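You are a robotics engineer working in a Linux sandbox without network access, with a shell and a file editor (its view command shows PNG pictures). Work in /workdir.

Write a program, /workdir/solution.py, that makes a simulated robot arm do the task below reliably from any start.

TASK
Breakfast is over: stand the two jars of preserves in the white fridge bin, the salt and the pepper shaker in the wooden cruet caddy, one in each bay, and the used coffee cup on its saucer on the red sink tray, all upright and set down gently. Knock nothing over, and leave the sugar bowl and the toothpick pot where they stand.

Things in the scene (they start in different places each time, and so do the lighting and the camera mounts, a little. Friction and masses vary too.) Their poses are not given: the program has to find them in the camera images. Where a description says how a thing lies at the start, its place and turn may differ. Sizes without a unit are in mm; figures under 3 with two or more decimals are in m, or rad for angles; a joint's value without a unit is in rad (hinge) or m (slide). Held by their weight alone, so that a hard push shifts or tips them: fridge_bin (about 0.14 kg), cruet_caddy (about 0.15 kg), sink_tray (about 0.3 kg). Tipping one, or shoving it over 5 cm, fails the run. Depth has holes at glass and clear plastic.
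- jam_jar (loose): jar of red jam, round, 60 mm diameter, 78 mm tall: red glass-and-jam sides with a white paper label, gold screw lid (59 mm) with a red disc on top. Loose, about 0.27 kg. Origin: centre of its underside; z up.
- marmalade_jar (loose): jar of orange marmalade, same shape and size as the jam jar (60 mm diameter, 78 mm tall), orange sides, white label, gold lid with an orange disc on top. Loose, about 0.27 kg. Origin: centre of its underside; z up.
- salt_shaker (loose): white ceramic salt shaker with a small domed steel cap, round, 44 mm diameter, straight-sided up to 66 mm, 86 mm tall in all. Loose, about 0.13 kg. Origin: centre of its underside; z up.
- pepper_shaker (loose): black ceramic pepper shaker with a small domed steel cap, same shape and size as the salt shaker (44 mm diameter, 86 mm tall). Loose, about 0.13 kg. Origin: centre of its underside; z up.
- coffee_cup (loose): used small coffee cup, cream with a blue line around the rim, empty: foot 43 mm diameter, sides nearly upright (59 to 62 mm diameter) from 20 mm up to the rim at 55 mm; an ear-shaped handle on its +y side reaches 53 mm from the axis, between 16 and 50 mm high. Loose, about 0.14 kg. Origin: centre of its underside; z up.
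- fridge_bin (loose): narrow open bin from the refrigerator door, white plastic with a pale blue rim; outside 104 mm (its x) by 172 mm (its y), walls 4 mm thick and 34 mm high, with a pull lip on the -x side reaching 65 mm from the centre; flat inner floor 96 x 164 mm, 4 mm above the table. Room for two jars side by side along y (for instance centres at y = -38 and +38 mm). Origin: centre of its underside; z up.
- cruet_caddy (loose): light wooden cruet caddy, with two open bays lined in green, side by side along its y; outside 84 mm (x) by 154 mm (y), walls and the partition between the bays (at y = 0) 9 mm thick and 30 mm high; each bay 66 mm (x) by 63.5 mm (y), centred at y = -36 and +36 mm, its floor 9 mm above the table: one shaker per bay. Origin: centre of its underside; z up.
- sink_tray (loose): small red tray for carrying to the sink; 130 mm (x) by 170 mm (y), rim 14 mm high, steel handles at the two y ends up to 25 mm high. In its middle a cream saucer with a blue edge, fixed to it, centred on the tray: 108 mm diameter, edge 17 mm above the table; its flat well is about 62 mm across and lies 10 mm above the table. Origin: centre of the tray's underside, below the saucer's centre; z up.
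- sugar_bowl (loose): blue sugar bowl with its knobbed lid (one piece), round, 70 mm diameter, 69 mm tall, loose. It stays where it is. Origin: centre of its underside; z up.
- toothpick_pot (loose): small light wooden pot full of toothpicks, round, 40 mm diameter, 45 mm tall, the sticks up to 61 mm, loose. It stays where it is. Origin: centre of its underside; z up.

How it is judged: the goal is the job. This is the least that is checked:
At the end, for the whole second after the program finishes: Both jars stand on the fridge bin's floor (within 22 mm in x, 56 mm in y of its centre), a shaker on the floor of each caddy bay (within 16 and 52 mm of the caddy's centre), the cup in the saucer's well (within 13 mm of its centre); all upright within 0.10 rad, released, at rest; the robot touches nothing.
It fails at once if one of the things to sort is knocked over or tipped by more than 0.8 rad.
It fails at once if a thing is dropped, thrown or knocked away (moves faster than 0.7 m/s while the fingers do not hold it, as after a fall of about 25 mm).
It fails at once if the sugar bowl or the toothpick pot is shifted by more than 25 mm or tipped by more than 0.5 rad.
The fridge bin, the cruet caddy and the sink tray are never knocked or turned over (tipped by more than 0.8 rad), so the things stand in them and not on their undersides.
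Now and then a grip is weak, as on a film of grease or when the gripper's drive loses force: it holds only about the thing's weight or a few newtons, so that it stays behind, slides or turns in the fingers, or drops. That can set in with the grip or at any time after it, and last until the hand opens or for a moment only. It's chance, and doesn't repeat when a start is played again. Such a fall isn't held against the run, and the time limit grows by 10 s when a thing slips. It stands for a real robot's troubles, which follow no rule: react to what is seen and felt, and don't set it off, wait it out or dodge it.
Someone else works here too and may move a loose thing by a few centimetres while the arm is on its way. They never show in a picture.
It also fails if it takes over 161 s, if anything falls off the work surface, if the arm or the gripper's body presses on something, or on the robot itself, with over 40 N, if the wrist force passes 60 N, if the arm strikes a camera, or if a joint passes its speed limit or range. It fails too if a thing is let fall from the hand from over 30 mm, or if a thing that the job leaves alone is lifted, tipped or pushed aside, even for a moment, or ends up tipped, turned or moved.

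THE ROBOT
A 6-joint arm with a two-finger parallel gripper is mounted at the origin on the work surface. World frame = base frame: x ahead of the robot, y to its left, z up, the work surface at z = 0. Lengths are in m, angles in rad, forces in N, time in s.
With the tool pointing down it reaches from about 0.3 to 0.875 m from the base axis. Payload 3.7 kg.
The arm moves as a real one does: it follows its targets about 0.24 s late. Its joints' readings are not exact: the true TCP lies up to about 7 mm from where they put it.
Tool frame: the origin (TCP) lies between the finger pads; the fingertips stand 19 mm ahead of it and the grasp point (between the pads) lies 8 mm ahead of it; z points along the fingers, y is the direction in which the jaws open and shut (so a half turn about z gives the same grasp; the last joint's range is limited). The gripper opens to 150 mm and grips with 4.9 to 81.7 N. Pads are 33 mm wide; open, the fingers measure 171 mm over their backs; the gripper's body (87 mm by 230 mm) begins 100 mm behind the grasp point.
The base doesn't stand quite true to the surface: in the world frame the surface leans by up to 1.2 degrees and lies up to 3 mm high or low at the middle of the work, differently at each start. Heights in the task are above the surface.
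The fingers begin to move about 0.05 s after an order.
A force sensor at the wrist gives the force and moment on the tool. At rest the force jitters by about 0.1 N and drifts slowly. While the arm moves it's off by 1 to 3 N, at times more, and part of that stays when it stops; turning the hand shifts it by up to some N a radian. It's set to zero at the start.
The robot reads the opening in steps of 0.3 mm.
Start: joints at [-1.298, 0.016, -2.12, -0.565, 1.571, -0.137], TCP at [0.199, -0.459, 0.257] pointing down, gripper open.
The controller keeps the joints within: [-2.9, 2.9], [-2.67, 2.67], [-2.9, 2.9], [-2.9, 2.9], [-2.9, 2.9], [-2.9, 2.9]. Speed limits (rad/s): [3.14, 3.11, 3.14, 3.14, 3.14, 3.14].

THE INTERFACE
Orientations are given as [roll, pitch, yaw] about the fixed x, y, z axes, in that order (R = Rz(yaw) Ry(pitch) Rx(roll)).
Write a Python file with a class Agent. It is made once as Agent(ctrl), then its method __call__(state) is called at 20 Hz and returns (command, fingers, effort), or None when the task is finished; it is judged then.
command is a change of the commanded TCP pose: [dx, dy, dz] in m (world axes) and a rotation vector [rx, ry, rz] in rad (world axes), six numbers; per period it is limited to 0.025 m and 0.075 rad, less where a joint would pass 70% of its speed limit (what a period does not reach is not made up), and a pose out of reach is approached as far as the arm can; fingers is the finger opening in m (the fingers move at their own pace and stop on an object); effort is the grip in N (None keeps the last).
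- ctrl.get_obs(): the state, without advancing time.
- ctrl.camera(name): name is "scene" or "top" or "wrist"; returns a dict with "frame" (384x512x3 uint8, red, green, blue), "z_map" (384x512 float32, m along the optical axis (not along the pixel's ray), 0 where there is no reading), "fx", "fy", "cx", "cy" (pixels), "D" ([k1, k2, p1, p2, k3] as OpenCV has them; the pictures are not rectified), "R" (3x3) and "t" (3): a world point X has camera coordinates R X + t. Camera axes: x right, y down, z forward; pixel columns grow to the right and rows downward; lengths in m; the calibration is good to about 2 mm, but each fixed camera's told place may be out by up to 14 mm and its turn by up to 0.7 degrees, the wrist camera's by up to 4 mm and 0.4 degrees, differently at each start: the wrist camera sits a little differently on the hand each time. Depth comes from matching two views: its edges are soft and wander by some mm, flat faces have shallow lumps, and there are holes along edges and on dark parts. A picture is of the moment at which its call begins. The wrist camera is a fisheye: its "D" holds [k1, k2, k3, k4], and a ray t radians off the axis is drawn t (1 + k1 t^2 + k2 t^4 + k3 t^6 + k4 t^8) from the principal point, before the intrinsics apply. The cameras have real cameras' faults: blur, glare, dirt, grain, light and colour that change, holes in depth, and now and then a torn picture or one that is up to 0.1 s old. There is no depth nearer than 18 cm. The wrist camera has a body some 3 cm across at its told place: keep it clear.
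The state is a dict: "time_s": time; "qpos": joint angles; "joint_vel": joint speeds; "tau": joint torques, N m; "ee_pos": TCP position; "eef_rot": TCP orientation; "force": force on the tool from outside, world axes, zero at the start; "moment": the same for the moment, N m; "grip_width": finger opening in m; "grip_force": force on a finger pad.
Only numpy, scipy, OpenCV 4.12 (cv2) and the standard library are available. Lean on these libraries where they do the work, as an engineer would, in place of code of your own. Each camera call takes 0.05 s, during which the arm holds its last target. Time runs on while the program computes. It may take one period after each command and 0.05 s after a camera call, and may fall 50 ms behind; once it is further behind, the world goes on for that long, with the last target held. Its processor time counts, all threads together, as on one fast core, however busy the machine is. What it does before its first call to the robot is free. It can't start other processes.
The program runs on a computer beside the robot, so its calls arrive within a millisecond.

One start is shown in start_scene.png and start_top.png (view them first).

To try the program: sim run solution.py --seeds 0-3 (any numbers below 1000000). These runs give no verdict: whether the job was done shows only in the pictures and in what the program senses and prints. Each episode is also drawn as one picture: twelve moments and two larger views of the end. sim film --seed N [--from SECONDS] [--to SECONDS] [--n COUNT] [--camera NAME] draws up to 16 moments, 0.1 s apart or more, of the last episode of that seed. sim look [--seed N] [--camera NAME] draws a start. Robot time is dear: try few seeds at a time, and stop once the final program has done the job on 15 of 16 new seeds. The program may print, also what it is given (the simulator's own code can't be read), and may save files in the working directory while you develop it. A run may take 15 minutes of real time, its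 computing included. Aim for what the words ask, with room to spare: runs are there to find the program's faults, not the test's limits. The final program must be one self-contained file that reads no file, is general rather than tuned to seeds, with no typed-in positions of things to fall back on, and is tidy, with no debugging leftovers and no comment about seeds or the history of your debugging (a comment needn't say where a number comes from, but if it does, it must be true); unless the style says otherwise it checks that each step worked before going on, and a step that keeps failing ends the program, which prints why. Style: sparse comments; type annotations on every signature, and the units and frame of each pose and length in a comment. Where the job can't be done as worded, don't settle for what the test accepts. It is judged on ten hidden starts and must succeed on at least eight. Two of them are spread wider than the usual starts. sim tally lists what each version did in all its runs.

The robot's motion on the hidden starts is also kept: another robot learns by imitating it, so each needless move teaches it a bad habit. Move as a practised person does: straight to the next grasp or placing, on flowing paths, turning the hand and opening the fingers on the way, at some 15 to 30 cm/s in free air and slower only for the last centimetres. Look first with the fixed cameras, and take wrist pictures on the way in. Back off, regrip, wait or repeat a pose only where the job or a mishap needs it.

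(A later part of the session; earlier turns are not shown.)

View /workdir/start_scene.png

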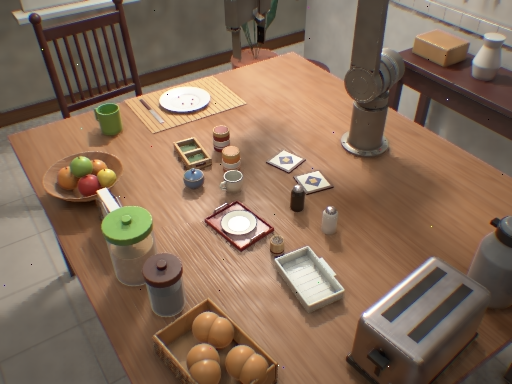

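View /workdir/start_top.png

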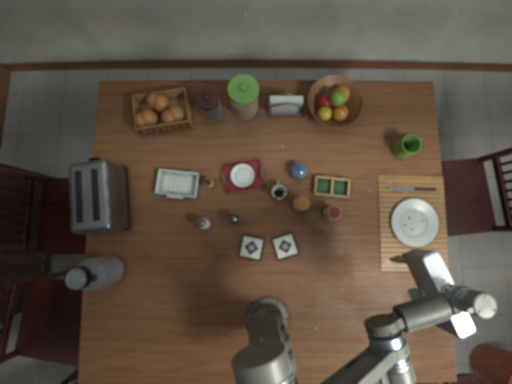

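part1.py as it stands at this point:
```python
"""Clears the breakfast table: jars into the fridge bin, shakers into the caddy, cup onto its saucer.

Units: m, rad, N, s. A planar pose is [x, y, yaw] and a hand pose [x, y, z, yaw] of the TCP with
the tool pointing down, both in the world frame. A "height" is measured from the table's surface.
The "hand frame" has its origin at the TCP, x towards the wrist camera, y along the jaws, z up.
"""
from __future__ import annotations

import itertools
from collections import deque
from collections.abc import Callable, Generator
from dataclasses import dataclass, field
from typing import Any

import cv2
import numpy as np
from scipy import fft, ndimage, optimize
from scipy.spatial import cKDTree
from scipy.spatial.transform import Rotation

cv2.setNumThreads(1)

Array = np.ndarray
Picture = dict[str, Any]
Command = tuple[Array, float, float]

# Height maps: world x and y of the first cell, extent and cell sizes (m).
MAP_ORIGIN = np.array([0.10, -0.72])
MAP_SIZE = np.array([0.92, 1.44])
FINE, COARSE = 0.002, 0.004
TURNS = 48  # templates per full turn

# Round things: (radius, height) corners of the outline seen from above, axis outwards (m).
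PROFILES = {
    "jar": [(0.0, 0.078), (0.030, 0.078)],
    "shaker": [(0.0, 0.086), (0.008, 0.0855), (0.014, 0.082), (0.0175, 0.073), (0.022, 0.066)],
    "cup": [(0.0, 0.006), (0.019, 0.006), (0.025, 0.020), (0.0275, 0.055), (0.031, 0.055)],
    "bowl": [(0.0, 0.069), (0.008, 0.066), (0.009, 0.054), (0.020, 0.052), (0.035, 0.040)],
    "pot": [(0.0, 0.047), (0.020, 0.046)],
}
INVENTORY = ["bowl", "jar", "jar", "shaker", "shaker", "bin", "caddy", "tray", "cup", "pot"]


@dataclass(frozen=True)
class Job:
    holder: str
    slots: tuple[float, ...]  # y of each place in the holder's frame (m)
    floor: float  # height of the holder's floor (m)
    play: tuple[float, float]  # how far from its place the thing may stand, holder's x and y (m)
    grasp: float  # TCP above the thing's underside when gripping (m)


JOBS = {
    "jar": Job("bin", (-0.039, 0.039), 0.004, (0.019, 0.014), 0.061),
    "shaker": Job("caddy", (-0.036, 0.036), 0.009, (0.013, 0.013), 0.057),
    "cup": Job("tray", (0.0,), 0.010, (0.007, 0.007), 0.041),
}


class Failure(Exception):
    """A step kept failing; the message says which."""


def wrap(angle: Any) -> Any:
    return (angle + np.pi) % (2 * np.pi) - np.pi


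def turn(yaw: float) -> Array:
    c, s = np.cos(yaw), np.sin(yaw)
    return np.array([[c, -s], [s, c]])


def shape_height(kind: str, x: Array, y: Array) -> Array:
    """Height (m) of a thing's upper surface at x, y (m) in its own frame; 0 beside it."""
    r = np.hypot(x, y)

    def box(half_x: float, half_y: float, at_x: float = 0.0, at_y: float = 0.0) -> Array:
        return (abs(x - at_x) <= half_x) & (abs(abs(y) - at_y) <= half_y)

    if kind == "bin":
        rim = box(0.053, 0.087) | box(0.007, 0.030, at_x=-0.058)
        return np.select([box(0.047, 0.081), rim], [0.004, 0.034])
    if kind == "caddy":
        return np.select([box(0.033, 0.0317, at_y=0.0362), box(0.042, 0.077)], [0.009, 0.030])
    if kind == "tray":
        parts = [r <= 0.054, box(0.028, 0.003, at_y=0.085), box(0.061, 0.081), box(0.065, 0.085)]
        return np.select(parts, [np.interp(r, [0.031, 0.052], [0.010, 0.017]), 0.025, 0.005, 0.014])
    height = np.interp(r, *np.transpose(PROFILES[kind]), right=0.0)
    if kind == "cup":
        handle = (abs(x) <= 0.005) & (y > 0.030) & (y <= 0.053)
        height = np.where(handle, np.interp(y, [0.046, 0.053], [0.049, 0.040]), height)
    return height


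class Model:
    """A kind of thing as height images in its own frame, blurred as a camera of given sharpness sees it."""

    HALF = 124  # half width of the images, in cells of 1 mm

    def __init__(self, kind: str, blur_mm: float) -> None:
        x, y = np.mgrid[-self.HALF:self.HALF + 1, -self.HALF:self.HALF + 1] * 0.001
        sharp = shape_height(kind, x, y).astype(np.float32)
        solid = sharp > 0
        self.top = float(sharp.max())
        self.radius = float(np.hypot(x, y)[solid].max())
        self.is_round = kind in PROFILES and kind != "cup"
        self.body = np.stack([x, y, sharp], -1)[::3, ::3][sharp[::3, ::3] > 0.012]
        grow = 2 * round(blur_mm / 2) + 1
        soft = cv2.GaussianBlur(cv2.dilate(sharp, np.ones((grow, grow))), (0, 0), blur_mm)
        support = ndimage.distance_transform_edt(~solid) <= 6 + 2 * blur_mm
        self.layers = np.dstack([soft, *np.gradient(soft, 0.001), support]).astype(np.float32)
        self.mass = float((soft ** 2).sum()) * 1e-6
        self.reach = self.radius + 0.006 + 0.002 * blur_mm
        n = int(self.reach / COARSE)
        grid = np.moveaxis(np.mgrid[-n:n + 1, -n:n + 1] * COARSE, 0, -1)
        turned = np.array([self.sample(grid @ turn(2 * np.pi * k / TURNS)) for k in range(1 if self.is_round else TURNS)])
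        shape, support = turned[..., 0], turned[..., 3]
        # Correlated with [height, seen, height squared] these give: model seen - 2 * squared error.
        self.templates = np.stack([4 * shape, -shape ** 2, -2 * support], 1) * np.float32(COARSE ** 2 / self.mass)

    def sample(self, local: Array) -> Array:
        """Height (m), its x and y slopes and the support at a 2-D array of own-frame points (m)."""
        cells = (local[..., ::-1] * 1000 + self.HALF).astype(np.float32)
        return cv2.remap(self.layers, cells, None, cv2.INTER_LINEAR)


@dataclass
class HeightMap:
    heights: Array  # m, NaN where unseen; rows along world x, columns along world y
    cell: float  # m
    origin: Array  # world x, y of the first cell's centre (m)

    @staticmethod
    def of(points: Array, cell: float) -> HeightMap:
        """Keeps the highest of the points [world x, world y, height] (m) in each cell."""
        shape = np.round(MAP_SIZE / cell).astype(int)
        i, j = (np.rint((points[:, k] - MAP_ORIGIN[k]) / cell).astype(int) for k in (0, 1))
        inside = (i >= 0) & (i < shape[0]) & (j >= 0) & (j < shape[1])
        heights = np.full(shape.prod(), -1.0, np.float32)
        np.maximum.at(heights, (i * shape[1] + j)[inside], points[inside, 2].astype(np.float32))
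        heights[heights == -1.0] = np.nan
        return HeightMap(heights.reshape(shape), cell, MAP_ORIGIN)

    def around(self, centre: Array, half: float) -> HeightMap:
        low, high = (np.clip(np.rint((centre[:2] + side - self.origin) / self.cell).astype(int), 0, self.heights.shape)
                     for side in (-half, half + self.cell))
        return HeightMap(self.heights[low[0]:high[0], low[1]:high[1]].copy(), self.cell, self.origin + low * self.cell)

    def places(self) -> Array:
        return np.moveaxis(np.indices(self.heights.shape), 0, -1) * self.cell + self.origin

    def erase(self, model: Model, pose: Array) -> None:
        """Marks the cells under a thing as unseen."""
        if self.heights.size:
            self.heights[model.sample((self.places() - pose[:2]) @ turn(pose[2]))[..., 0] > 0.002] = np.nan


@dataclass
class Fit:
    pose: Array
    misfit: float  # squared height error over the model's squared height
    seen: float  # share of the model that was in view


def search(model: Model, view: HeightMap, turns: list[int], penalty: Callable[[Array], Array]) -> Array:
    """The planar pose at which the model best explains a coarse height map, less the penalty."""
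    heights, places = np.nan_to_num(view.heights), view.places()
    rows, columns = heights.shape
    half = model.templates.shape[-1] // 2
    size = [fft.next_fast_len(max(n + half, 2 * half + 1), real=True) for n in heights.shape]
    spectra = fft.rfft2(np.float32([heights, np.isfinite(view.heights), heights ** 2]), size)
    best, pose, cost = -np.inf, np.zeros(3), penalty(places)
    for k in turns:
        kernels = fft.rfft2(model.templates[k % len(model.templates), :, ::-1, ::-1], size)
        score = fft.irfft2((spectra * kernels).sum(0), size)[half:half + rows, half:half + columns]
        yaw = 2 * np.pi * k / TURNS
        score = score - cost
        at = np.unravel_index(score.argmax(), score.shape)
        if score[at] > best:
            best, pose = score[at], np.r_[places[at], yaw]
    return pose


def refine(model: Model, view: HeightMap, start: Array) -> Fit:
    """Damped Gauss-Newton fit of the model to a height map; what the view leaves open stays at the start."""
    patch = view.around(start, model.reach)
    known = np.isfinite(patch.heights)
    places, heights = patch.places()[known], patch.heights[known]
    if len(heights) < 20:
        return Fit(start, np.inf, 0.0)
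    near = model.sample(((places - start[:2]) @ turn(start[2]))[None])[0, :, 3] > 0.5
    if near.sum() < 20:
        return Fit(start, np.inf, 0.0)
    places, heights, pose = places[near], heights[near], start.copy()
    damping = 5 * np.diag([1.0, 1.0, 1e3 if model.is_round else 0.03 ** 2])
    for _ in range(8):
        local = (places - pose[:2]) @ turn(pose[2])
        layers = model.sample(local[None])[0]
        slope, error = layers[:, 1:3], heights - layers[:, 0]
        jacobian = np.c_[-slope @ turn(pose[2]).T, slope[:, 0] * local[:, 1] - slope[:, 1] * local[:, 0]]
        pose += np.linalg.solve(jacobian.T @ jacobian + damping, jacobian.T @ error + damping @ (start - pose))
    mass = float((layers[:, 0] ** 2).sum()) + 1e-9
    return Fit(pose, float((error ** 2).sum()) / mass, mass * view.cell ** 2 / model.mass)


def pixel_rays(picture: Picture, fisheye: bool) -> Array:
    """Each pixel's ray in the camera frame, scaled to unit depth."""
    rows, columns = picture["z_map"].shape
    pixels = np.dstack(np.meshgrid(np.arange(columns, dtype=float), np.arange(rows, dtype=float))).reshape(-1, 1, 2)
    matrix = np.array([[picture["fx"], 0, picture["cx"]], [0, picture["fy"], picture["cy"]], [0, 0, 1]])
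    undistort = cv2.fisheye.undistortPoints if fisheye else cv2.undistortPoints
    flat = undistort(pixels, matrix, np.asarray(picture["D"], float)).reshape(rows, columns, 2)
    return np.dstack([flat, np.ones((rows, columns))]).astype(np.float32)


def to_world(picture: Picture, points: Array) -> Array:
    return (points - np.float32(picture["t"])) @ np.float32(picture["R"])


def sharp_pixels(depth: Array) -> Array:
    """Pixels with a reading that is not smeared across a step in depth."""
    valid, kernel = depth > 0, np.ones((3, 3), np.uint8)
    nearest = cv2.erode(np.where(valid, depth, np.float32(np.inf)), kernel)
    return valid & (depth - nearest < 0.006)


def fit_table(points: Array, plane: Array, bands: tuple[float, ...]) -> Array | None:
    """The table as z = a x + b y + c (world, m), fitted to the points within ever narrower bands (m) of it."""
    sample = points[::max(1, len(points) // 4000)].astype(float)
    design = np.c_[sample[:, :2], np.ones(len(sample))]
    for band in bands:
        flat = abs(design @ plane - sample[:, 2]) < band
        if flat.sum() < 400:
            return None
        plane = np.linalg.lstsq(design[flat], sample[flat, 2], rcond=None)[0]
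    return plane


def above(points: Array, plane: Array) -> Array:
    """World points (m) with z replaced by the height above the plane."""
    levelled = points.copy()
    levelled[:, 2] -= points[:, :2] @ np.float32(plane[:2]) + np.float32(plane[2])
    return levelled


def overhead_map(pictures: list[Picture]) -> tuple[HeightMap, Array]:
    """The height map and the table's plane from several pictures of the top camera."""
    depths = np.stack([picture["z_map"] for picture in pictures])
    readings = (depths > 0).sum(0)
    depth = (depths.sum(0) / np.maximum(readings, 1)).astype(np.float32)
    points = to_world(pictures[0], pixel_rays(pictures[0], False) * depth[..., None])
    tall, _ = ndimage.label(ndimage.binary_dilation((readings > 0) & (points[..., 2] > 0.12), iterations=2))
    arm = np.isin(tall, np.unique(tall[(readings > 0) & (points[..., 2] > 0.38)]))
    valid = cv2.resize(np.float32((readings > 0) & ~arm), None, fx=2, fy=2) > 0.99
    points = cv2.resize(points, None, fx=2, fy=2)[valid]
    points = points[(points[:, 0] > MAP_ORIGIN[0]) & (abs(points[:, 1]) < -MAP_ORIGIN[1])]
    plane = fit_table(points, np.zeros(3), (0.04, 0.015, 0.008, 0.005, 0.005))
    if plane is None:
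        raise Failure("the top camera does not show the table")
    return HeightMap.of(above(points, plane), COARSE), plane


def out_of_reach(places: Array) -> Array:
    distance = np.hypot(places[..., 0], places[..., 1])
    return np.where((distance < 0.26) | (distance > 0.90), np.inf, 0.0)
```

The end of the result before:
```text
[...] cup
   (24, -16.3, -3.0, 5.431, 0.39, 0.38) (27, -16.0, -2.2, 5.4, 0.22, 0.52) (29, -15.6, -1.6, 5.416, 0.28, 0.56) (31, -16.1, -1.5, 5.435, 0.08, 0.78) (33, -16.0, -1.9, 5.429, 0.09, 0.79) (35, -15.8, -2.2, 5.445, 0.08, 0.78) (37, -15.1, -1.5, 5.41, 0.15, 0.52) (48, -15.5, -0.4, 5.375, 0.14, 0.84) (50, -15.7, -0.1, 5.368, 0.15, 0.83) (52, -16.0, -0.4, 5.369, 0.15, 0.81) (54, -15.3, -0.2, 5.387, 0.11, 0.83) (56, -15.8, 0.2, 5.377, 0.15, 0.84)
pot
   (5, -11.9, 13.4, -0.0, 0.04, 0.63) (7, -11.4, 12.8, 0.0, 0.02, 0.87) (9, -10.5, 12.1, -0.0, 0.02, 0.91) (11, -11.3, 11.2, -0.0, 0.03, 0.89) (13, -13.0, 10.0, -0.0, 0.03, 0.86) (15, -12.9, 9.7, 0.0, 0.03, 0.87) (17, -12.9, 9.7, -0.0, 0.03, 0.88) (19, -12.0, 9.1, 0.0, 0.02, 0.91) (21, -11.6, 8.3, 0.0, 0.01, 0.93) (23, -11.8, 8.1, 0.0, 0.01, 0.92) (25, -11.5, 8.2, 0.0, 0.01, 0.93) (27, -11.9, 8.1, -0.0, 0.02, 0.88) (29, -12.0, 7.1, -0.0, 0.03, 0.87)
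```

```bash
cd /workdir; cat > part2.py <<'E'


@dataclass(eq=False)
class Thing:
    kind: str
    pose: Array  # planar pose
    floor: float = 0.0  # height of what it stands on (m)
    slot: float | None = None  # its place in the holder (y, m) once it is put away
    seen_at: float = -np.inf  # time of the last wrist camera fix (s)
    fixes: deque[Array] = field(default_factory=lambda: deque(maxlen=3))


@dataclass
class Hold:
    thing: Thing
    offset: Array  # the thing's axis at TCP level, hand frame x and y (m)
    hang: float  # TCP above the thing's underside (m)
    width: float  # finger opening at the grip (m)
    slide: float = 0.0  # how far it has sunk in the fingers (m)
    tilt: float = 0.0  # its turn about the jaw axis (rad)
    misses: int = 0  # pictures in a row without it


class WristCamera:
    """Turns wrist pictures into points; the mount's error is measured on the open fingers."""

    def __init__(self, picture: Picture, state: dict[str, Any]) -> None:
        self.rays = pixel_rays(picture, True)
        tool = Rotation.from_euler("xyz", state["eef_rot"]).as_matrix() * [1, -1, -1]
        self.axes = np.float32(picture["R"] @ tool)
        self.place = np.float32((-picture["t"] @ picture["R"] - state["ee_pos"]) @ tool)
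        self.bias = np.zeros(3, np.float32)
        points = self.points(picture)[1]
        points = points[(abs(points[:, 2]) < 0.012) & (abs(points[:, 0]) < 0.03)]
        pads = [points[(abs(points[:, 0]) < 0.008) & (side * points[:, 1] > 0), 1] for side in (-1, 1)]
        if min(map(len, pads)) > 30:
            y = np.mean([np.median(pad) for pad in pads])
            edge = points[abs(abs(points[:, 1] - y) - state["grip_width"] / 2 - 0.0055) < 0.0025, 0]
            x = np.median(edge) - FINGER_EDGE if len(edge) > 30 else 0.0
            self.bias = self.axes @ np.float32(np.clip([x, y, 0], -0.005, 0.005))

    def points(self, picture: Picture) -> tuple[Array, Array]:
        """The picture's points (m) in the world frame and in the hand frame."""
        pixels = np.flatnonzero(sharp_pixels(picture["z_map"]))
        points = self.rays.reshape(-1, 3).take(pixels, 0) * picture["z_map"].take(pixels)[:, None] - self.bias
        return to_world(picture, points), points @ self.axes + self.place


class Scene:
    """What is known of the table and the things on it."""

    def __init__(self) -> None:
        self.far = {kind: Model(kind, 3.5) for kind in INVENTORY}
        self.near = {kind: Model(kind, 1.4) for kind in INVENTORY}
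        self.outlines = {kind: outline_tree(kind) for kind in JOBS}
        self.things: list[Thing] = []
        self.clutter = np.zeros((0, 3))  # [world x, world y, height] of everything else that is tall (m)
        self.table = np.zeros(3)
        self.planes: deque[Array] = deque(maxlen=3)
        self.shift = np.zeros(2)  # from where the top camera puts things to where the wrist camera does (m)
        self.shifts: list[Array] = []

    def ground(self, place: Array) -> float:
        """World z (m) of the table at world x, y (m)."""
        return float(self.table[:2] @ place[:2] + self.table[2])

    def find(self, kind: str) -> Thing | None:
        return next((thing for thing in self.things if thing.kind == kind), None)

    def missing(self) -> list[str]:
        kinds = list(INVENTORY)
        for thing in self.things:
            kinds.remove(thing.kind)
        return kinds

    def survey(self, pictures: list[Picture]) -> None:
        """Finds the things not yet known in pictures of the top camera."""
        view, plane = overhead_map(pictures)
        view.origin = view.origin + self.shift
        if not self.planes:
            self.table = plane
        for thing in self.things:
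            view.erase(self.far[thing.kind], thing.pose)
        for kind in self.missing():
            model = self.far[kind]
            turns = [0] if model.is_round else list(range(0, TURNS, 2))
            fit = refine(model, view, search(model, view, turns, out_of_reach))
            if fit.misfit < MISFIT_LIMIT[kind] and fit.seen > 0.5:
                self.things.append(Thing(kind, fit.pose))
                view.erase(model, fit.pose)
        tall = ndimage.binary_opening(view.heights > 0.025, np.ones((2, 2)))
        tall[::2] = tall[:, ::2] = False
        self.clutter = np.c_[view.places()[tall], view.heights[tall]]

    def track(self, points: Array, things: list[Thing], now: float) -> None:
        """Updates the table and the things from the wrist camera's world points (m)."""
        plane = fit_table(points, self.table, (0.025, 0.008, 0.003, 0.002, 0.0015))
        if plane is None:
            return
        self.planes.append(plane)
        middle = np.median(points[::200], 0)
        self.table = sorted(self.planes, key=lambda p: p[:2] @ middle[:2] + p[2])[len(self.planes) // 2]
        points = above(points, plane)
        view = HeightMap.of(points[points[:, 2] < 0.11], FINE)
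        for thing in things:
            fit = self.locate(thing, view)
            if fit is not None:
                self.accept(thing, fit.pose, now)

    def locate(self, thing: Thing, view: HeightMap) -> Fit | None:
        model, limit = self.near[thing.kind], MISFIT_LIMIT[thing.kind]
        patch = view.around(thing.pose, model.reach + SEARCH_RANGE)
        if np.isfinite(patch.heights).sum() < 300:
            return None
        if thing.kind in PROFILES:
            least_seen = 0.5
            patch.heights = np.maximum(patch.heights - thing.floor, 0)
        else:
            least_seen = 0.12
            contents = cv2.dilate(np.uint8(patch.heights > model.top + 0.008), np.ones((7, 7), np.uint8))
            patch.heights[contents > 0] = np.nan
        fit = refine(model, patch, thing.pose)
        if fit.misfit > 0.6 * limit or fit.seen < least_seen or not thing.fixes:
            others = [t.pose[:2] for t in self.things if t is not thing and t.kind in PROFILES and thing.kind in PROFILES]

            def penalty(places: Array) -> Array:
                distance = np.linalg.norm(places - thing.pose[:2], axis=-1)
                barred = distance > SEARCH_RANGE
                for other in others:
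                    barred |= np.linalg.norm(places - other, axis=-1) < 0.03
                return np.where(barred, np.inf, 0.5 * distance)

            nearest = round(thing.pose[2] / (2 * np.pi) * TURNS)
            spread = [0] if model.is_round else range(-21, 22, 3) if thing.kind == "cup" else range(-3, 4)
            turns = [nearest + k for k in sorted(spread, key=abs)]
            other_fit = refine(model, patch, search(model, patch.coarse(), turns, penalty))
            if other_fit.score > fit.score + 0.03:
                fit = other_fit
        return fit if fit.misfit < limit and fit.seen > least_seen else None

    def accept(self, thing: Thing, pose: Array, now: float) -> None:
        """Takes the median of the latest fixes, so that one late or torn picture does no harm."""
        if thing.seen_at == -np.inf:
            self.shifts.append(self.shift + pose[:2] - thing.pose[:2])
            change = np.median(self.shifts[-3:], 0) - self.shift
            self.shift = self.shift + change
            self.clutter[:, :2] += change
            for other in self.things:
                if other.seen_at == -np.inf:
                    other.pose = other.pose + np.r_[change, 0]
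        if now - thing.seen_at > 1.5:
            thing.fixes.clear()
        thing.fixes.append(np.r_[pose[:2], thing.pose[2] + wrap(pose[2] - thing.pose[2])])
        thing.pose, thing.seen_at = np.median(thing.fixes, 0), now

    def obstacles(self, without: Thing | None) -> Array:
        """Points [world x, world y, height] (m) on top of everything but the given thing."""
        clouds = [self.clutter]
        for thing in self.things:
            if thing is not without:
                body = self.near[thing.kind].body
                clouds.append(np.c_[body[:, :2] @ turn(thing.pose[2]).T + thing.pose[:2], body[:, 2] + thing.floor])
        return np.concatenate(clouds)

    def slot_place(self, kind: str, slot: float) -> Array:
        """World x, y (m) of a place in the holder for this kind of thing."""
        holder = self.find(JOBS[kind].holder)
        return holder.pose[:2] + turn(holder.pose[2]) @ [0.0, slot]

    def free_slots(self, kind: str) -> list[float]:
        taken = [thing.slot for thing in self.things if thing.kind == kind]
        return [slot for slot in JOBS[kind].slots if slot not in taken]

    def next_job(self, start: Array) -> tuple[Thing, float] | None:
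        """The first thing and slot of the shortest round that starts at world x, y (m)."""
        todo = [t for t in self.things if t.kind in JOBS and t.slot is None and self.find(JOBS[t.kind].holder)]
        if not todo:
            return None
        kinds = sorted({thing.kind for thing in todo})
        best, first = np.inf, None
        for dealt in itertools.product(*(itertools.permutations(self.free_slots(kind)) for kind in kinds)):
            slots = dict(zip(kinds, map(list, dealt)))
            jobs = [(thing, slots[thing.kind].pop()) for thing in todo]
            picks = np.array([thing.pose[:2] for thing in todo])
            places = np.array([self.slot_place(thing.kind, slot) for thing, slot in jobs])
            orders = np.array(list(itertools.permutations(range(len(jobs)))))
            lengths = (np.linalg.norm(picks[orders[:, 0]] - start[:2], axis=1)
                       + np.linalg.norm(picks[orders[:, 1:]] - places[orders[:, :-1]], axis=2).sum(1)
                       + np.linalg.norm(places - picks, axis=1).sum())
            if lengths.min() < best:
                best, first = lengths.min(), jobs[orders[lengths.argmin(), 0]]
        return first

    def measure_hold(self, hold: Hold, points: Array) -> None:
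        """Fits the held thing's outline to the wrist camera's points in the hand frame (m)."""
        kind = hold.thing.kind
        on_fingers = (abs(points[:, 1]) > hold.width / 2 - 0.004) & (abs(points[:, 0]) < 0.022)
        between = np.hypot(points[:, 0], points[:, 1]) < hold.width / 2 + 0.008
        points = points[between & ~on_fingers & (points[:, 2] > -0.032)]
        hold.misses = 0 if len(points) > 40 else hold.misses + 1
        if hold.misses:
            return
        points = points[::len(points) // 150 + 1].astype(float)

        def errors(p: Array) -> Array:
            x, z = ((points[:, [0, 2]] - [p[0], 0]) @ turn(p[3])).T
            off = self.outlines[kind].query(np.c_[np.hypot(x, points[:, 1] - p[1]), z + hold.hang + p[2]])[0]
            return np.r_[off, 0.1 * p[2], 0.01 * p[3]]

        guess = np.r_[hold.offset, hold.slide, hold.tilt]
        fit = optimize.least_squares(errors, guess, loss="soft_l1", f_scale=0.001, x_scale=[1, 1, 1, 30], max_nfev=12)
        hold.offset, hold.slide, hold.tilt = fit.x[:2], float(fit.x[2]), float(fit.x[3])


def outline_tree(kind: str) -> cKDTree:
    """Dense (radius, height) points (m) along the cross-section of a round thing."""
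    corners = np.array(PROFILES[kind] + [(SIDE_RADIUS[kind], 0.0)])
    return cKDTree(np.concatenate([np.linspace(a, b, 200) for a, b in zip(corners, corners[1:])]))


def hand_room(obstacles: Array, place: Array, height: float, width: float, yaws: Array) -> Array:
    """For each yaw, the sideways room (m) round the fingers and the gripper's body with the TCP at
    world x, y `place` and `height` (m) and the fingers `width` (m) apart."""
    room = np.full(len(yaws), 0.05)
    for half_x, half_y, drop in ((PAD_HALF, width / 2 + FINGER_THICKNESS, TIP + 0.006), (*PALM_HALF, 0.015 - PALM_RISE)):
        offsets = obstacles[obstacles[:, 2] > height - drop, :2] - place[:2]
        offsets = offsets[np.hypot(*offsets.T) < half_y + 0.06]
        if len(offsets):
            x = abs(offsets @ [np.cos(yaws), np.sin(yaws)]) - half_x
            y = abs(offsets @ [-np.sin(yaws), np.cos(yaws)]) - half_y
            gaps = np.hypot(np.maximum(x, 0), np.maximum(y, 0)) + np.minimum(np.maximum(x, y), 0)
            room = np.minimum(room, gaps.min(0))
    return room


def stance_cost(room: Array, place: Array) -> Array:
    """Cost of each of YAWS at world x, y (m): little room, or a wrist turned too far."""
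    twist = abs(YAWS - np.arctan2(place[1], place[0]))
    return (np.maximum(0.028 - room, 0) / 0.009) ** 2 + 0.2 * np.maximum(twist - 1.2, 0) + 1e3 * (twist > MAX_TWIST)


def turn_cost(angle: Array) -> Array:
    return 0.3 * abs(angle) + 0.15 * angle ** 2


def scan_path(obstacles: Array, parts: list[tuple[float, float]], start: Array, end: Array,
              height: float) -> tuple[float, float]:
    """For a straight move between world x, y (m) of discs (radius, drop below the TCP): the TCP height (m)
    that just clears everything, and how far (m) the hand can go at its present height (m)."""
    length = float(np.linalg.norm(end - start))
    heading = (end - start) / length if length > 1e-6 else np.array([1.0, 0.0])
    along, across = ((obstacles[:, :2] - start) @ turn(np.arctan2(heading[1], heading[0]))).T
    needed = max(drop for _, drop in parts) + 0.010
    free = np.inf if height > needed + 0.008 else 0.0
    for radius, drop in parts:
        half_chord = np.sqrt(np.maximum((radius + SIDE_MARGIN) ** 2 - across ** 2, 0))
        met = (half_chord > 0) & (along + half_chord > 0) & (along - half_chord < length)
        if met.any():
            needed = max(needed, obstacles[met, 2].max() + drop)
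            blocking = met & (obstacles[:, 2] + drop + 0.008 > height)
            free = min(free, np.maximum(along - half_chord, 0)[blocking].min(initial=np.inf))
    return needed, free


def braking_speed(distance: float, top: float) -> float:
    """The speed (m/s) from which to come smoothly to rest within a distance (m)."""
    return min(top, np.sqrt(1.1 * distance), 6.5 * distance)


@dataclass
class Goal:
    place: Array  # world x, y of the TCP (m)
    height: float  # of the TCP (m)
    yaw: float
    opening: float  # m
    confirmed: bool = True  # whether the hand may go down there


class Mishap(Exception):
    """A step did not go as planned; the message says how."""


Script = Generator[Command, None, None]


class Agent:
    def __init__(self, ctrl: Any) -> None:
        self.ctrl = ctrl
        self.scene = Scene()
        self.state: dict[str, Any] = {}
        self.camera: WristCamera | None = None
        self.target = np.zeros(4)  # the commanded hand pose
        self.velocity = np.zeros(4)
        self.opening, self.effort = 0.15, GRIP_FORCE
        self.hold: Hold | None = None
        self.commanded_at = self.looked_at = 0.0
        self.script = self.run()

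    def __call__(self, state: dict[str, Any]) -> Command | None:
        self.state = state
        try:
            return next(self.script, None)
        except Failure as failure:
            print(f"Stopping: {failure}.")
            return None

    @property
    def now(self) -> float:
        return self.state["time_s"]

    @property
    def hand(self) -> Array:
        """The measured hand pose."""
        return np.r_[self.state["ee_pos"], self.target[3] + wrap(self.state["eef_rot"][2] - self.target[3])]

    def run(self) -> Script:
        self.target = np.r_[self.state["ee_pos"], self.state["eef_rot"][2]]
        home = self.target.copy()
        self.camera = WristCamera(self.ctrl.camera("wrist"), self.state)
        self.survey()
        mishaps = 0
        while True:
            job = self.scene.next_job(self.target)
            if job is None:
                break
            thing, slot = job
            try:
                yield from self.pick(thing, slot)
                yield from self.place(thing, slot)
            except Mishap as mishap:
                mishaps += 1
                print(f"{self.now:.1f} s, {thing.kind}: {mishap}")
                if mishaps > 6:
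                    raise Failure(f"the {thing.kind} keeps going wrong: {mishap}")
                self.hold = None
                self.opening = 0.1
                yield from self.rise(0.17)
                yield from self.pause(0.5)
        yield from self.rise(0.14)
        yield from self.pause(0.3)

    def survey(self) -> None:
        self.scene.survey([self.ctrl.camera("top") for _ in range(3)])
        self.state = self.ctrl.get_obs()

    def look(self) -> None:
        """Takes a wrist picture and updates the scene and the hold from it."""
        self.looked_at = self.now
        world, hand = self.camera.points(self.ctrl.camera("wrist"))
        own = (abs(hand[:, 0]) < 0.026) & (abs(abs(hand[:, 1]) - self.state["grip_width"] / 2 - 0.007) < 0.012)
        own &= hand[:, 2] > -TIP - 0.006
        if self.hold:
            close = hand[:, 2] > -self.hold.hang - self.hold.slide - 0.004
            self.scene.measure_hold(self.hold, hand[close])
            own |= close & (np.hypot(hand[:, 0], hand[:, 1]) < self.hold.width / 2 + 0.007)
        things = [thing for thing in self.scene.things if not self.hold or thing is not self.hold.thing]
        self.scene.track(world[~own], things, self.now)
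        self.state = self.ctrl.get_obs()

    def step(self, wanted: Array, look: bool = True) -> Script:
        """One control period at about the wanted hand velocity (m/s and rad/s, world frame)."""
        dt = float(np.clip(self.now - self.commanded_at, PERIOD, 2 * PERIOD))
        change = wanted - self.velocity
        change[:3] *= min(1.0, ACCELERATION * dt / (np.linalg.norm(change[:3]) + 1e-9))
        change[3] = np.clip(change[3], -6 * dt, 6 * dt)
        self.velocity += change
        move = self.velocity * dt
        move[:3] *= min(1.0, 0.0249 / (np.linalg.norm(move[:3]) + 1e-9))
        move[3] = np.clip(move[3], -0.0749, 0.0749)
        self.target = self.target + move
        self.commanded_at = self.now
        yield np.r_[move[:3], 0.0, 0.0, move[3]], self.opening, self.effort
        if look and self.now - self.looked_at > LOOK_INTERVAL - 0.01:
            self.look()
        if self.hold:
            self.check_hold()

    def pause(self, duration: float) -> Script:
        end = self.now + duration
        while self.now < end:
            yield from self.step(np.zeros(4))

    def rise(self, height: float) -> Script:
        """Straight up until the TCP is at least `height` (m) above the table."""
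        while (gap := self.scene.ground(self.target) + height - self.target[2]) > 0.004:
            yield from self.step(np.array([0, 0, braking_speed(gap, SPEED), 0]))

    def check_hold(self) -> None:
        hold = self.hold
        if self.state["grip_width"] < hold.width - 0.012:
            hold.thing.pose[:2] = self.hand[:2]
            hold.thing.fixes.clear()
            raise Mishap("it slipped out of the fingers")

    def hand_parts(self) -> list[tuple[float, float]]:
        """Discs (radius, drop below the TCP) (m) that enclose the fingers, the gripper's body and the held thing."""
        width = self.hold.width if self.hold else max(self.opening, self.state["grip_width"])
        parts = [(np.hypot(width / 2 + FINGER_THICKNESS, PAD_HALF), TIP), (np.hypot(*PALM_HALF), -PALM_RISE)]
        if self.hold:
            parts.append((self.scene.near[self.hold.thing.kind].radius, self.hold.hang + max(self.hold.slide, 0)))
        return parts

    def travel(self, plan: Callable[[bool], Goal], watch: Callable[[], None] | None = None) -> Generator[Command, None, Goal]:
        """Arches up, across and down to a goal that is planned anew after every picture. The argument of
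        `plan` and the calls of `watch` mark the last, vertical part."""
        descending, planned_at, stalled_since = False, None, self.now
        while True:
            if planned_at != self.looked_at:
                goal, planned_at = plan(descending), self.looked_at
                obstacles = self.scene.obstacles(self.hold.thing if self.hold else None)
            offset, twist = goal.place - self.target[:2], goal.yaw - self.target[3]
            distance = float(np.linalg.norm(offset))
            height = self.target[2] - self.scene.ground(self.target)
            aligned = max(distance, 0.06 * abs(twist)) < (0.011 if descending else 0.007)
            if not aligned or descending:
                stalled_since = self.now
            elif self.now - stalled_since > 1.5:
                raise Mishap("it is not to be seen where it should be")
            descending = aligned and (descending or goal.confirmed)
            if descending:
                free, gap = np.inf, goal.height - height
                if abs(gap) < 0.0015 and distance < 0.0015:
                    return goal
                climb = np.sign(gap) * min(braking_speed(abs(gap), 0.16), 0.012 + 4 * abs(gap))
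                if watch:
                    watch()
            else:
                needed, free = scan_path(obstacles, self.hand_parts(), self.target[:2], goal.place, height)
                gap = max(needed + TOP_MARGIN, goal.height) + min(0.5 * distance, ARCH) - height
                climb = np.sign(gap) * braking_speed(abs(gap), 0.2)
                if gap < 0:
                    climb = max(climb, gap * SPEED / max(distance - 0.03, 0.03))
            turn_time = abs(twist) / TURN_RATE
            speed = braking_speed(min(distance, free), np.clip(distance / (turn_time + 1e-6), 0.15, SPEED))
            spin = np.clip(twist / max(0.18, (distance - 0.07) / SPEED), -1.4 * TURN_RATE, 1.4 * TURN_RATE)
            wanted = np.r_[offset / (distance + 1e-9) * speed, climb, spin if free > 0 else 0.0]
            wanted[:3] *= min(1.0, SPEED / (np.linalg.norm(wanted[:3]) + 1e-9))
            if free > 0:
                self.opening = goal.opening
            yield from self.step(wanted)

    def pick(self, thing: Thing, slot: float) -> Script:
        job, width = JOBS[thing.kind], 2 * PROFILES[thing.kind][-1][0]
        start_yaw, choice = self.target[3], None

        def plan(descending: bool) -> Goal:
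            nonlocal choice
            obstacles, height = self.scene.obstacles(thing), thing.floor + job.grasp
            room = hand_room(obstacles, thing.pose, height, width, YAWS)
            if not descending:
                there = self.scene.slot_place(thing.kind, slot)
                later = stance_cost(hand_room(obstacles, there, job.floor + job.grasp, width, YAWS), there)
                cost = stance_cost(room, thing.pose) + turn_cost(YAWS - start_yaw)
                cost += (later + turn_cost(YAWS[:, None] - YAWS)).min(1)
                if thing.kind == "cup":
                    off_jaws = np.arcsin(abs(np.cos(YAWS - thing.pose[2])))
                    cost += (np.maximum(off_jaws - 0.25, 0) / 0.2) ** 2 + 100 * (off_jaws > 0.7)
                if choice is None or cost.min() < cost[choice] - 0.5:
                    choice = int(cost.argmin())
            confirmed = len(thing.fixes) >= 2 and self.now - thing.seen_at < 0.5
            return Goal(thing.pose[:2], height, YAWS[choice], width + np.clip(room[choice], 0.012, 0.032), confirmed)

        goal = yield from self.travel(plan)
        yield from self.settle(0.004)
        self.opening, self.effort = 0.0, GRIP_FORCE
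        widths, deadline = deque(maxlen=3), self.now + 1.5
        while len(widths) < 3 or np.ptp(widths) > 0.0007 or widths[-1] > width + 0.006:
            if self.now > deadline:
                raise Mishap("the fingers do not close on it")
            yield from self.step(np.zeros(4), look=False)
            widths.append(self.state["grip_width"])
        if widths[-1] < width - 0.007:
            raise Mishap("the fingers closed on nothing")
        offset = (thing.pose[:2] - self.hand[:2]) @ turn(self.hand[3]) * [1, 0]
        self.hold = Hold(thing, offset, self.hand[2] - self.scene.ground(self.hand) - thing.floor, widths[-1])

    def settle(self, tolerance: float) -> Script:
        """Waits until the arm has caught up with its target to within a tolerance (m)."""
        deadline = self.now + 0.8
        while np.linalg.norm((self.hand - self.target)[:3]) > tolerance:
            if self.now > deadline:
                self.target = self.hand
                raise Mishap("the arm does not reach its target")
            yield from self.step(np.zeros(4), look=False)

    def place(self, thing: Thing, slot: float) -> Script:
        job, hold = JOBS[thing.kind], self.hold
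        holder = self.scene.find(job.holder)
        start_yaw, choice, room = self.target[3], None, np.zeros(0)
        forces: deque[float] = deque(maxlen=8)

        def plan(descending: bool) -> Goal:
            nonlocal choice, room
            there, height = self.scene.slot_place(thing.kind, slot), job.floor + hold.hang
            room = hand_room(self.scene.obstacles(thing), there, height, hold.width, YAWS)
            cost = stance_cost(room, there) + turn_cost(YAWS - start_yaw)
            if choice is None or (not descending and cost.min() < cost[choice] - 0.5):
                choice = int(cost.argmin())
            confirmed = len(holder.fixes) >= 2 and self.now - holder.seen_at < 0.8
            return Goal(there - turn(YAWS[choice]) @ hold.offset, height + 0.001, YAWS[choice], 0.0, confirmed)

        def watch() -> None:
            forces.append(self.state["force"][2])
            if forces[-1] - np.median(forces) > 8:
                raise Mishap("it struck something on the way down")

        yield from self.rise(hold.hang + thing.floor + 0.025)
        goal = yield from self.travel(plan, watch)
        rest = np.median(forces)
        while self.state["force"][2] - rest < 3.0:
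            if self.target[2] < self.scene.ground(self.target) + goal.height - 0.012:
                raise Mishap("it does not touch down")
            yield from self.step(np.array([0, 0, -0.008, 0]), look=False)
        print(f"{self.now:.1f} touch {thing.kind} at", round((self.hand[2] - self.scene.ground(self.hand) - goal.height + 0.001) * 1000, 1), self.state["force"][2] - rest)
        self.hold = None
        thing.pose = np.r_[self.hand[:2] + turn(self.hand[3]) @ hold.offset, thing.pose[2] + self.hand[3] - start_yaw]
        thing.floor, thing.slot = job.floor, slot
        thing.fixes.clear()
        self.opening = hold.width + np.clip(room[choice], 0.008, 0.022)
        deadline = self.now + 1.0
        while self.state["grip_width"] < min(hold.width + 0.008, self.opening - 0.002):
            if self.now > deadline:
                raise Failure("the fingers do not open")
            yield from self.step(np.zeros(4), look=False)
E
python3 - <<'E'
s=open('/workdir/part1.py').read()
s=s.replace('''

@dataclass(frozen=True)
class Job:''','''SIDE_RADIUS = {"jar": 0.030, "shaker": 0.022, "cup": 0.0285}  # the side wall's radius carried down to the table (m)
MISFIT_LIMIT = {"jar": 0.13, "shaker": 0.14, "cup": 0.26, "bowl": 0.11, "pot": 0.12, "bin": 0.26, "caddy": 0.2, "tray": 0.18}
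SEARCH_RANGE = 0.075  # how far from its last place the wrist camera looks for a thing (m)

# The gripper in the hand frame (m).
TIP, PAD_HALF, FINGER_THICKNESS = 0.019, 0.0165, 0.011
PALM_HALF, PALM_RISE = (0.0435, 0.115), 0.092
FINGER_EDGE = 0.0142  # x of the fingers' front faces in the depth image of a true camera

PERIOD, LOOK_INTERVAL = 0.05, 0.2  # s
SPEED, ACCELERATION, TURN_RATE = 0.24, 1.1, 0.9  # m/s, m/s^2, rad/s
SIDE_MARGIN, TOP_MARGIN, ARCH = 0.016, 0.018, 0.015  # kept from obstacles in passing (m)
GRIP_FORCE = 30.0  # N
YAWS = np.radians(np.arange(-180.0, 181.0, 7.5))
MAX_TWIST = 2.1  # of the hand from pointing away from the base (rad)


@dataclass(frozen=True)
class Job:''')
s=s.replace('''    seen: float  # share of the model that was in view
''','''    seen: float  # share of the model that was in view

    @property
    def score(self) -> float:
        return self.seen * (1 - 2 * self.misfit) if self.seen else 0.0
''')
s=s.replace('''    def places(self)''','''    def coarse(self) -> HeightMap:
        """The same map with every other row and column."""
        return HeightMap(self.heights[::2, ::2], 2 * self.cell, self.origin)

    def places(self)''')
open('/workdir/part1.py','w').write(s)
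E
cat > devtail.py <<'E'


import os as _os, pickle as _pk, time as _time
_Base = Agent
class _Ctrl:
    def __init__(s, c, a): s.c, s.a, s.n, s.dir = c, a, 0, None
    def get_obs(s): return s.c.get_obs()
    def camera(s, name):
        st = s.c.get_obs(); p = s.c.camera(name)
        if s.dir is None:
            s.dir = '/workdir/data/r%d' % (int(_time.time() * 1000) % 10**8 if 0 else abs(hash(p['z_map'].tobytes()[200000:204000])) % 10**6); _os.makedirs(s.dir, exist_ok=True); print('LOG', s.dir)
            s.f = open(s.dir + '/log.pkl', 'wb')
        q = dict(p); q['z_map'] = (p['z_map'] * 1e4).clip(0, 65535).astype(np.uint16); q['frame'] = p['frame'][::2, ::2].copy()
        _pk.dump((name, st, q), open(s.dir + '/%04d.pkl' % s.n, 'wb')); s.n += 1
        return p
class Agent(_Base):
    def __init__(s, ctrl): super().__init__(_Ctrl(ctrl, s))
    def __call__(s, st):
        t = _time.process_time(); r = super().__call__(st); t = _time.process_time() - t
        h = s.hold
        _pk.dump(dict(st=st, now=s.now, cpu=t, target=s.target.copy(), cmd=r, n=s.ctrl.n, ground=s.scene.ground(s.target),
            hold=h and (h.thing.kind, *h.offset, h.hang, h.slide, h.tilt, h.misses), things=[(x.kind, x.pose.copy(), x.seen_at, x.slot) for x in s.scene.things]), s.ctrl.f); s.ctrl.f.flush()
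        if r is None:
            o = []
            for x in s.scene.things:
                if x.kind in JOBS:
                    H = s.scene.find(JOBS[x.kind].holder)
                    if H: o.append('%s %s' % (x.kind, ((x.pose[:2] - H.pose[:2]) @ turn(H.pose[2]) * 1000).round().tolist()))
            print('END', *o)
        return r
E
cat > lg.py <<'E'
import pickle,sys,numpy as np
def log(d):
    f=open(f'data/{d}/log.pkl','rb'); L=[]
    while True:
        try: L.append(pickle.load(f))
        except Exception: return L
def pic(d,n):
    name,st,q=pickle.load(open(f'data/{d}/{n:04d}.pkl','rb')); q['z_map']=q['z_map'].astype(np.float32)/1e4; return name,st,q
if __name__=='__main__':
    np.set_printoptions(suppress=True,linewidth=200)
    for r in log(sys.argv[1]):
        s=r['st']
        if float(sys.argv[2])<=s['time_s']<=float(sys.argv[3]):
            h=r['hold']
            print('%.2f n%d cpu%3d'%(s['time_s'],r['n'],r['cpu']*1000),'ee',*['%4.0f'%(v*1000) for v in s['ee_pos'][:2]],'%5.1f %.2f'%((s['ee_pos'][2]-r['ground'])*1000,s['eef_rot'][2]),'tg',*['%4.0f'%(v*1000) for v in r['target'][:2]],'%5.1f'%((r['target'][2]-r['ground'])*1000),'F',*['%5.1f'%v for v in s['force']],'w%.1f g%.1f'%(s['grip_width']*1000,s['grip_force']),*([h[0],*['%.1f'%(v*1000) for v in h[1:5]],'%.2f'%h[5],h[6]] if h else []))
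E
cat > mk.sh <<'E'
cat part1.py part2.py > solution.py; cat solution.py devtail.py > dev.py
E
sh mk.sh; sim run dev.py --seeds 0
```

```text
seed 0: ran (33.1 s, 0.15 s of it while the program computed)
  peaks (forces smoothed over 0.04 s; joint_speed as a share of its limit): {'wrist_N': 8.62, 'joint_speed': 0.4}
  printed:
    LOG /workdir/data/r799115
    5.8 touch jar at -0.0 9.063383037472256
    12.1 touch shaker at -0.1 5.210712881713117
    17.9 touch cup at -5.0 5.294848249480223
    23.8 touch shaker at 0.1 4.097175400225782
    30.9 touch jar at 0.0 6.7387188401985885
    END jar [1.0, 37.0] jar [0.0, 39.0] shaker [0.0, -34.0] shaker [-1.0, 37.0] cup [-0.0, 1.0]
seed 0 drawn, picture: /workdir/pics/film_15_0.png
1 run
```

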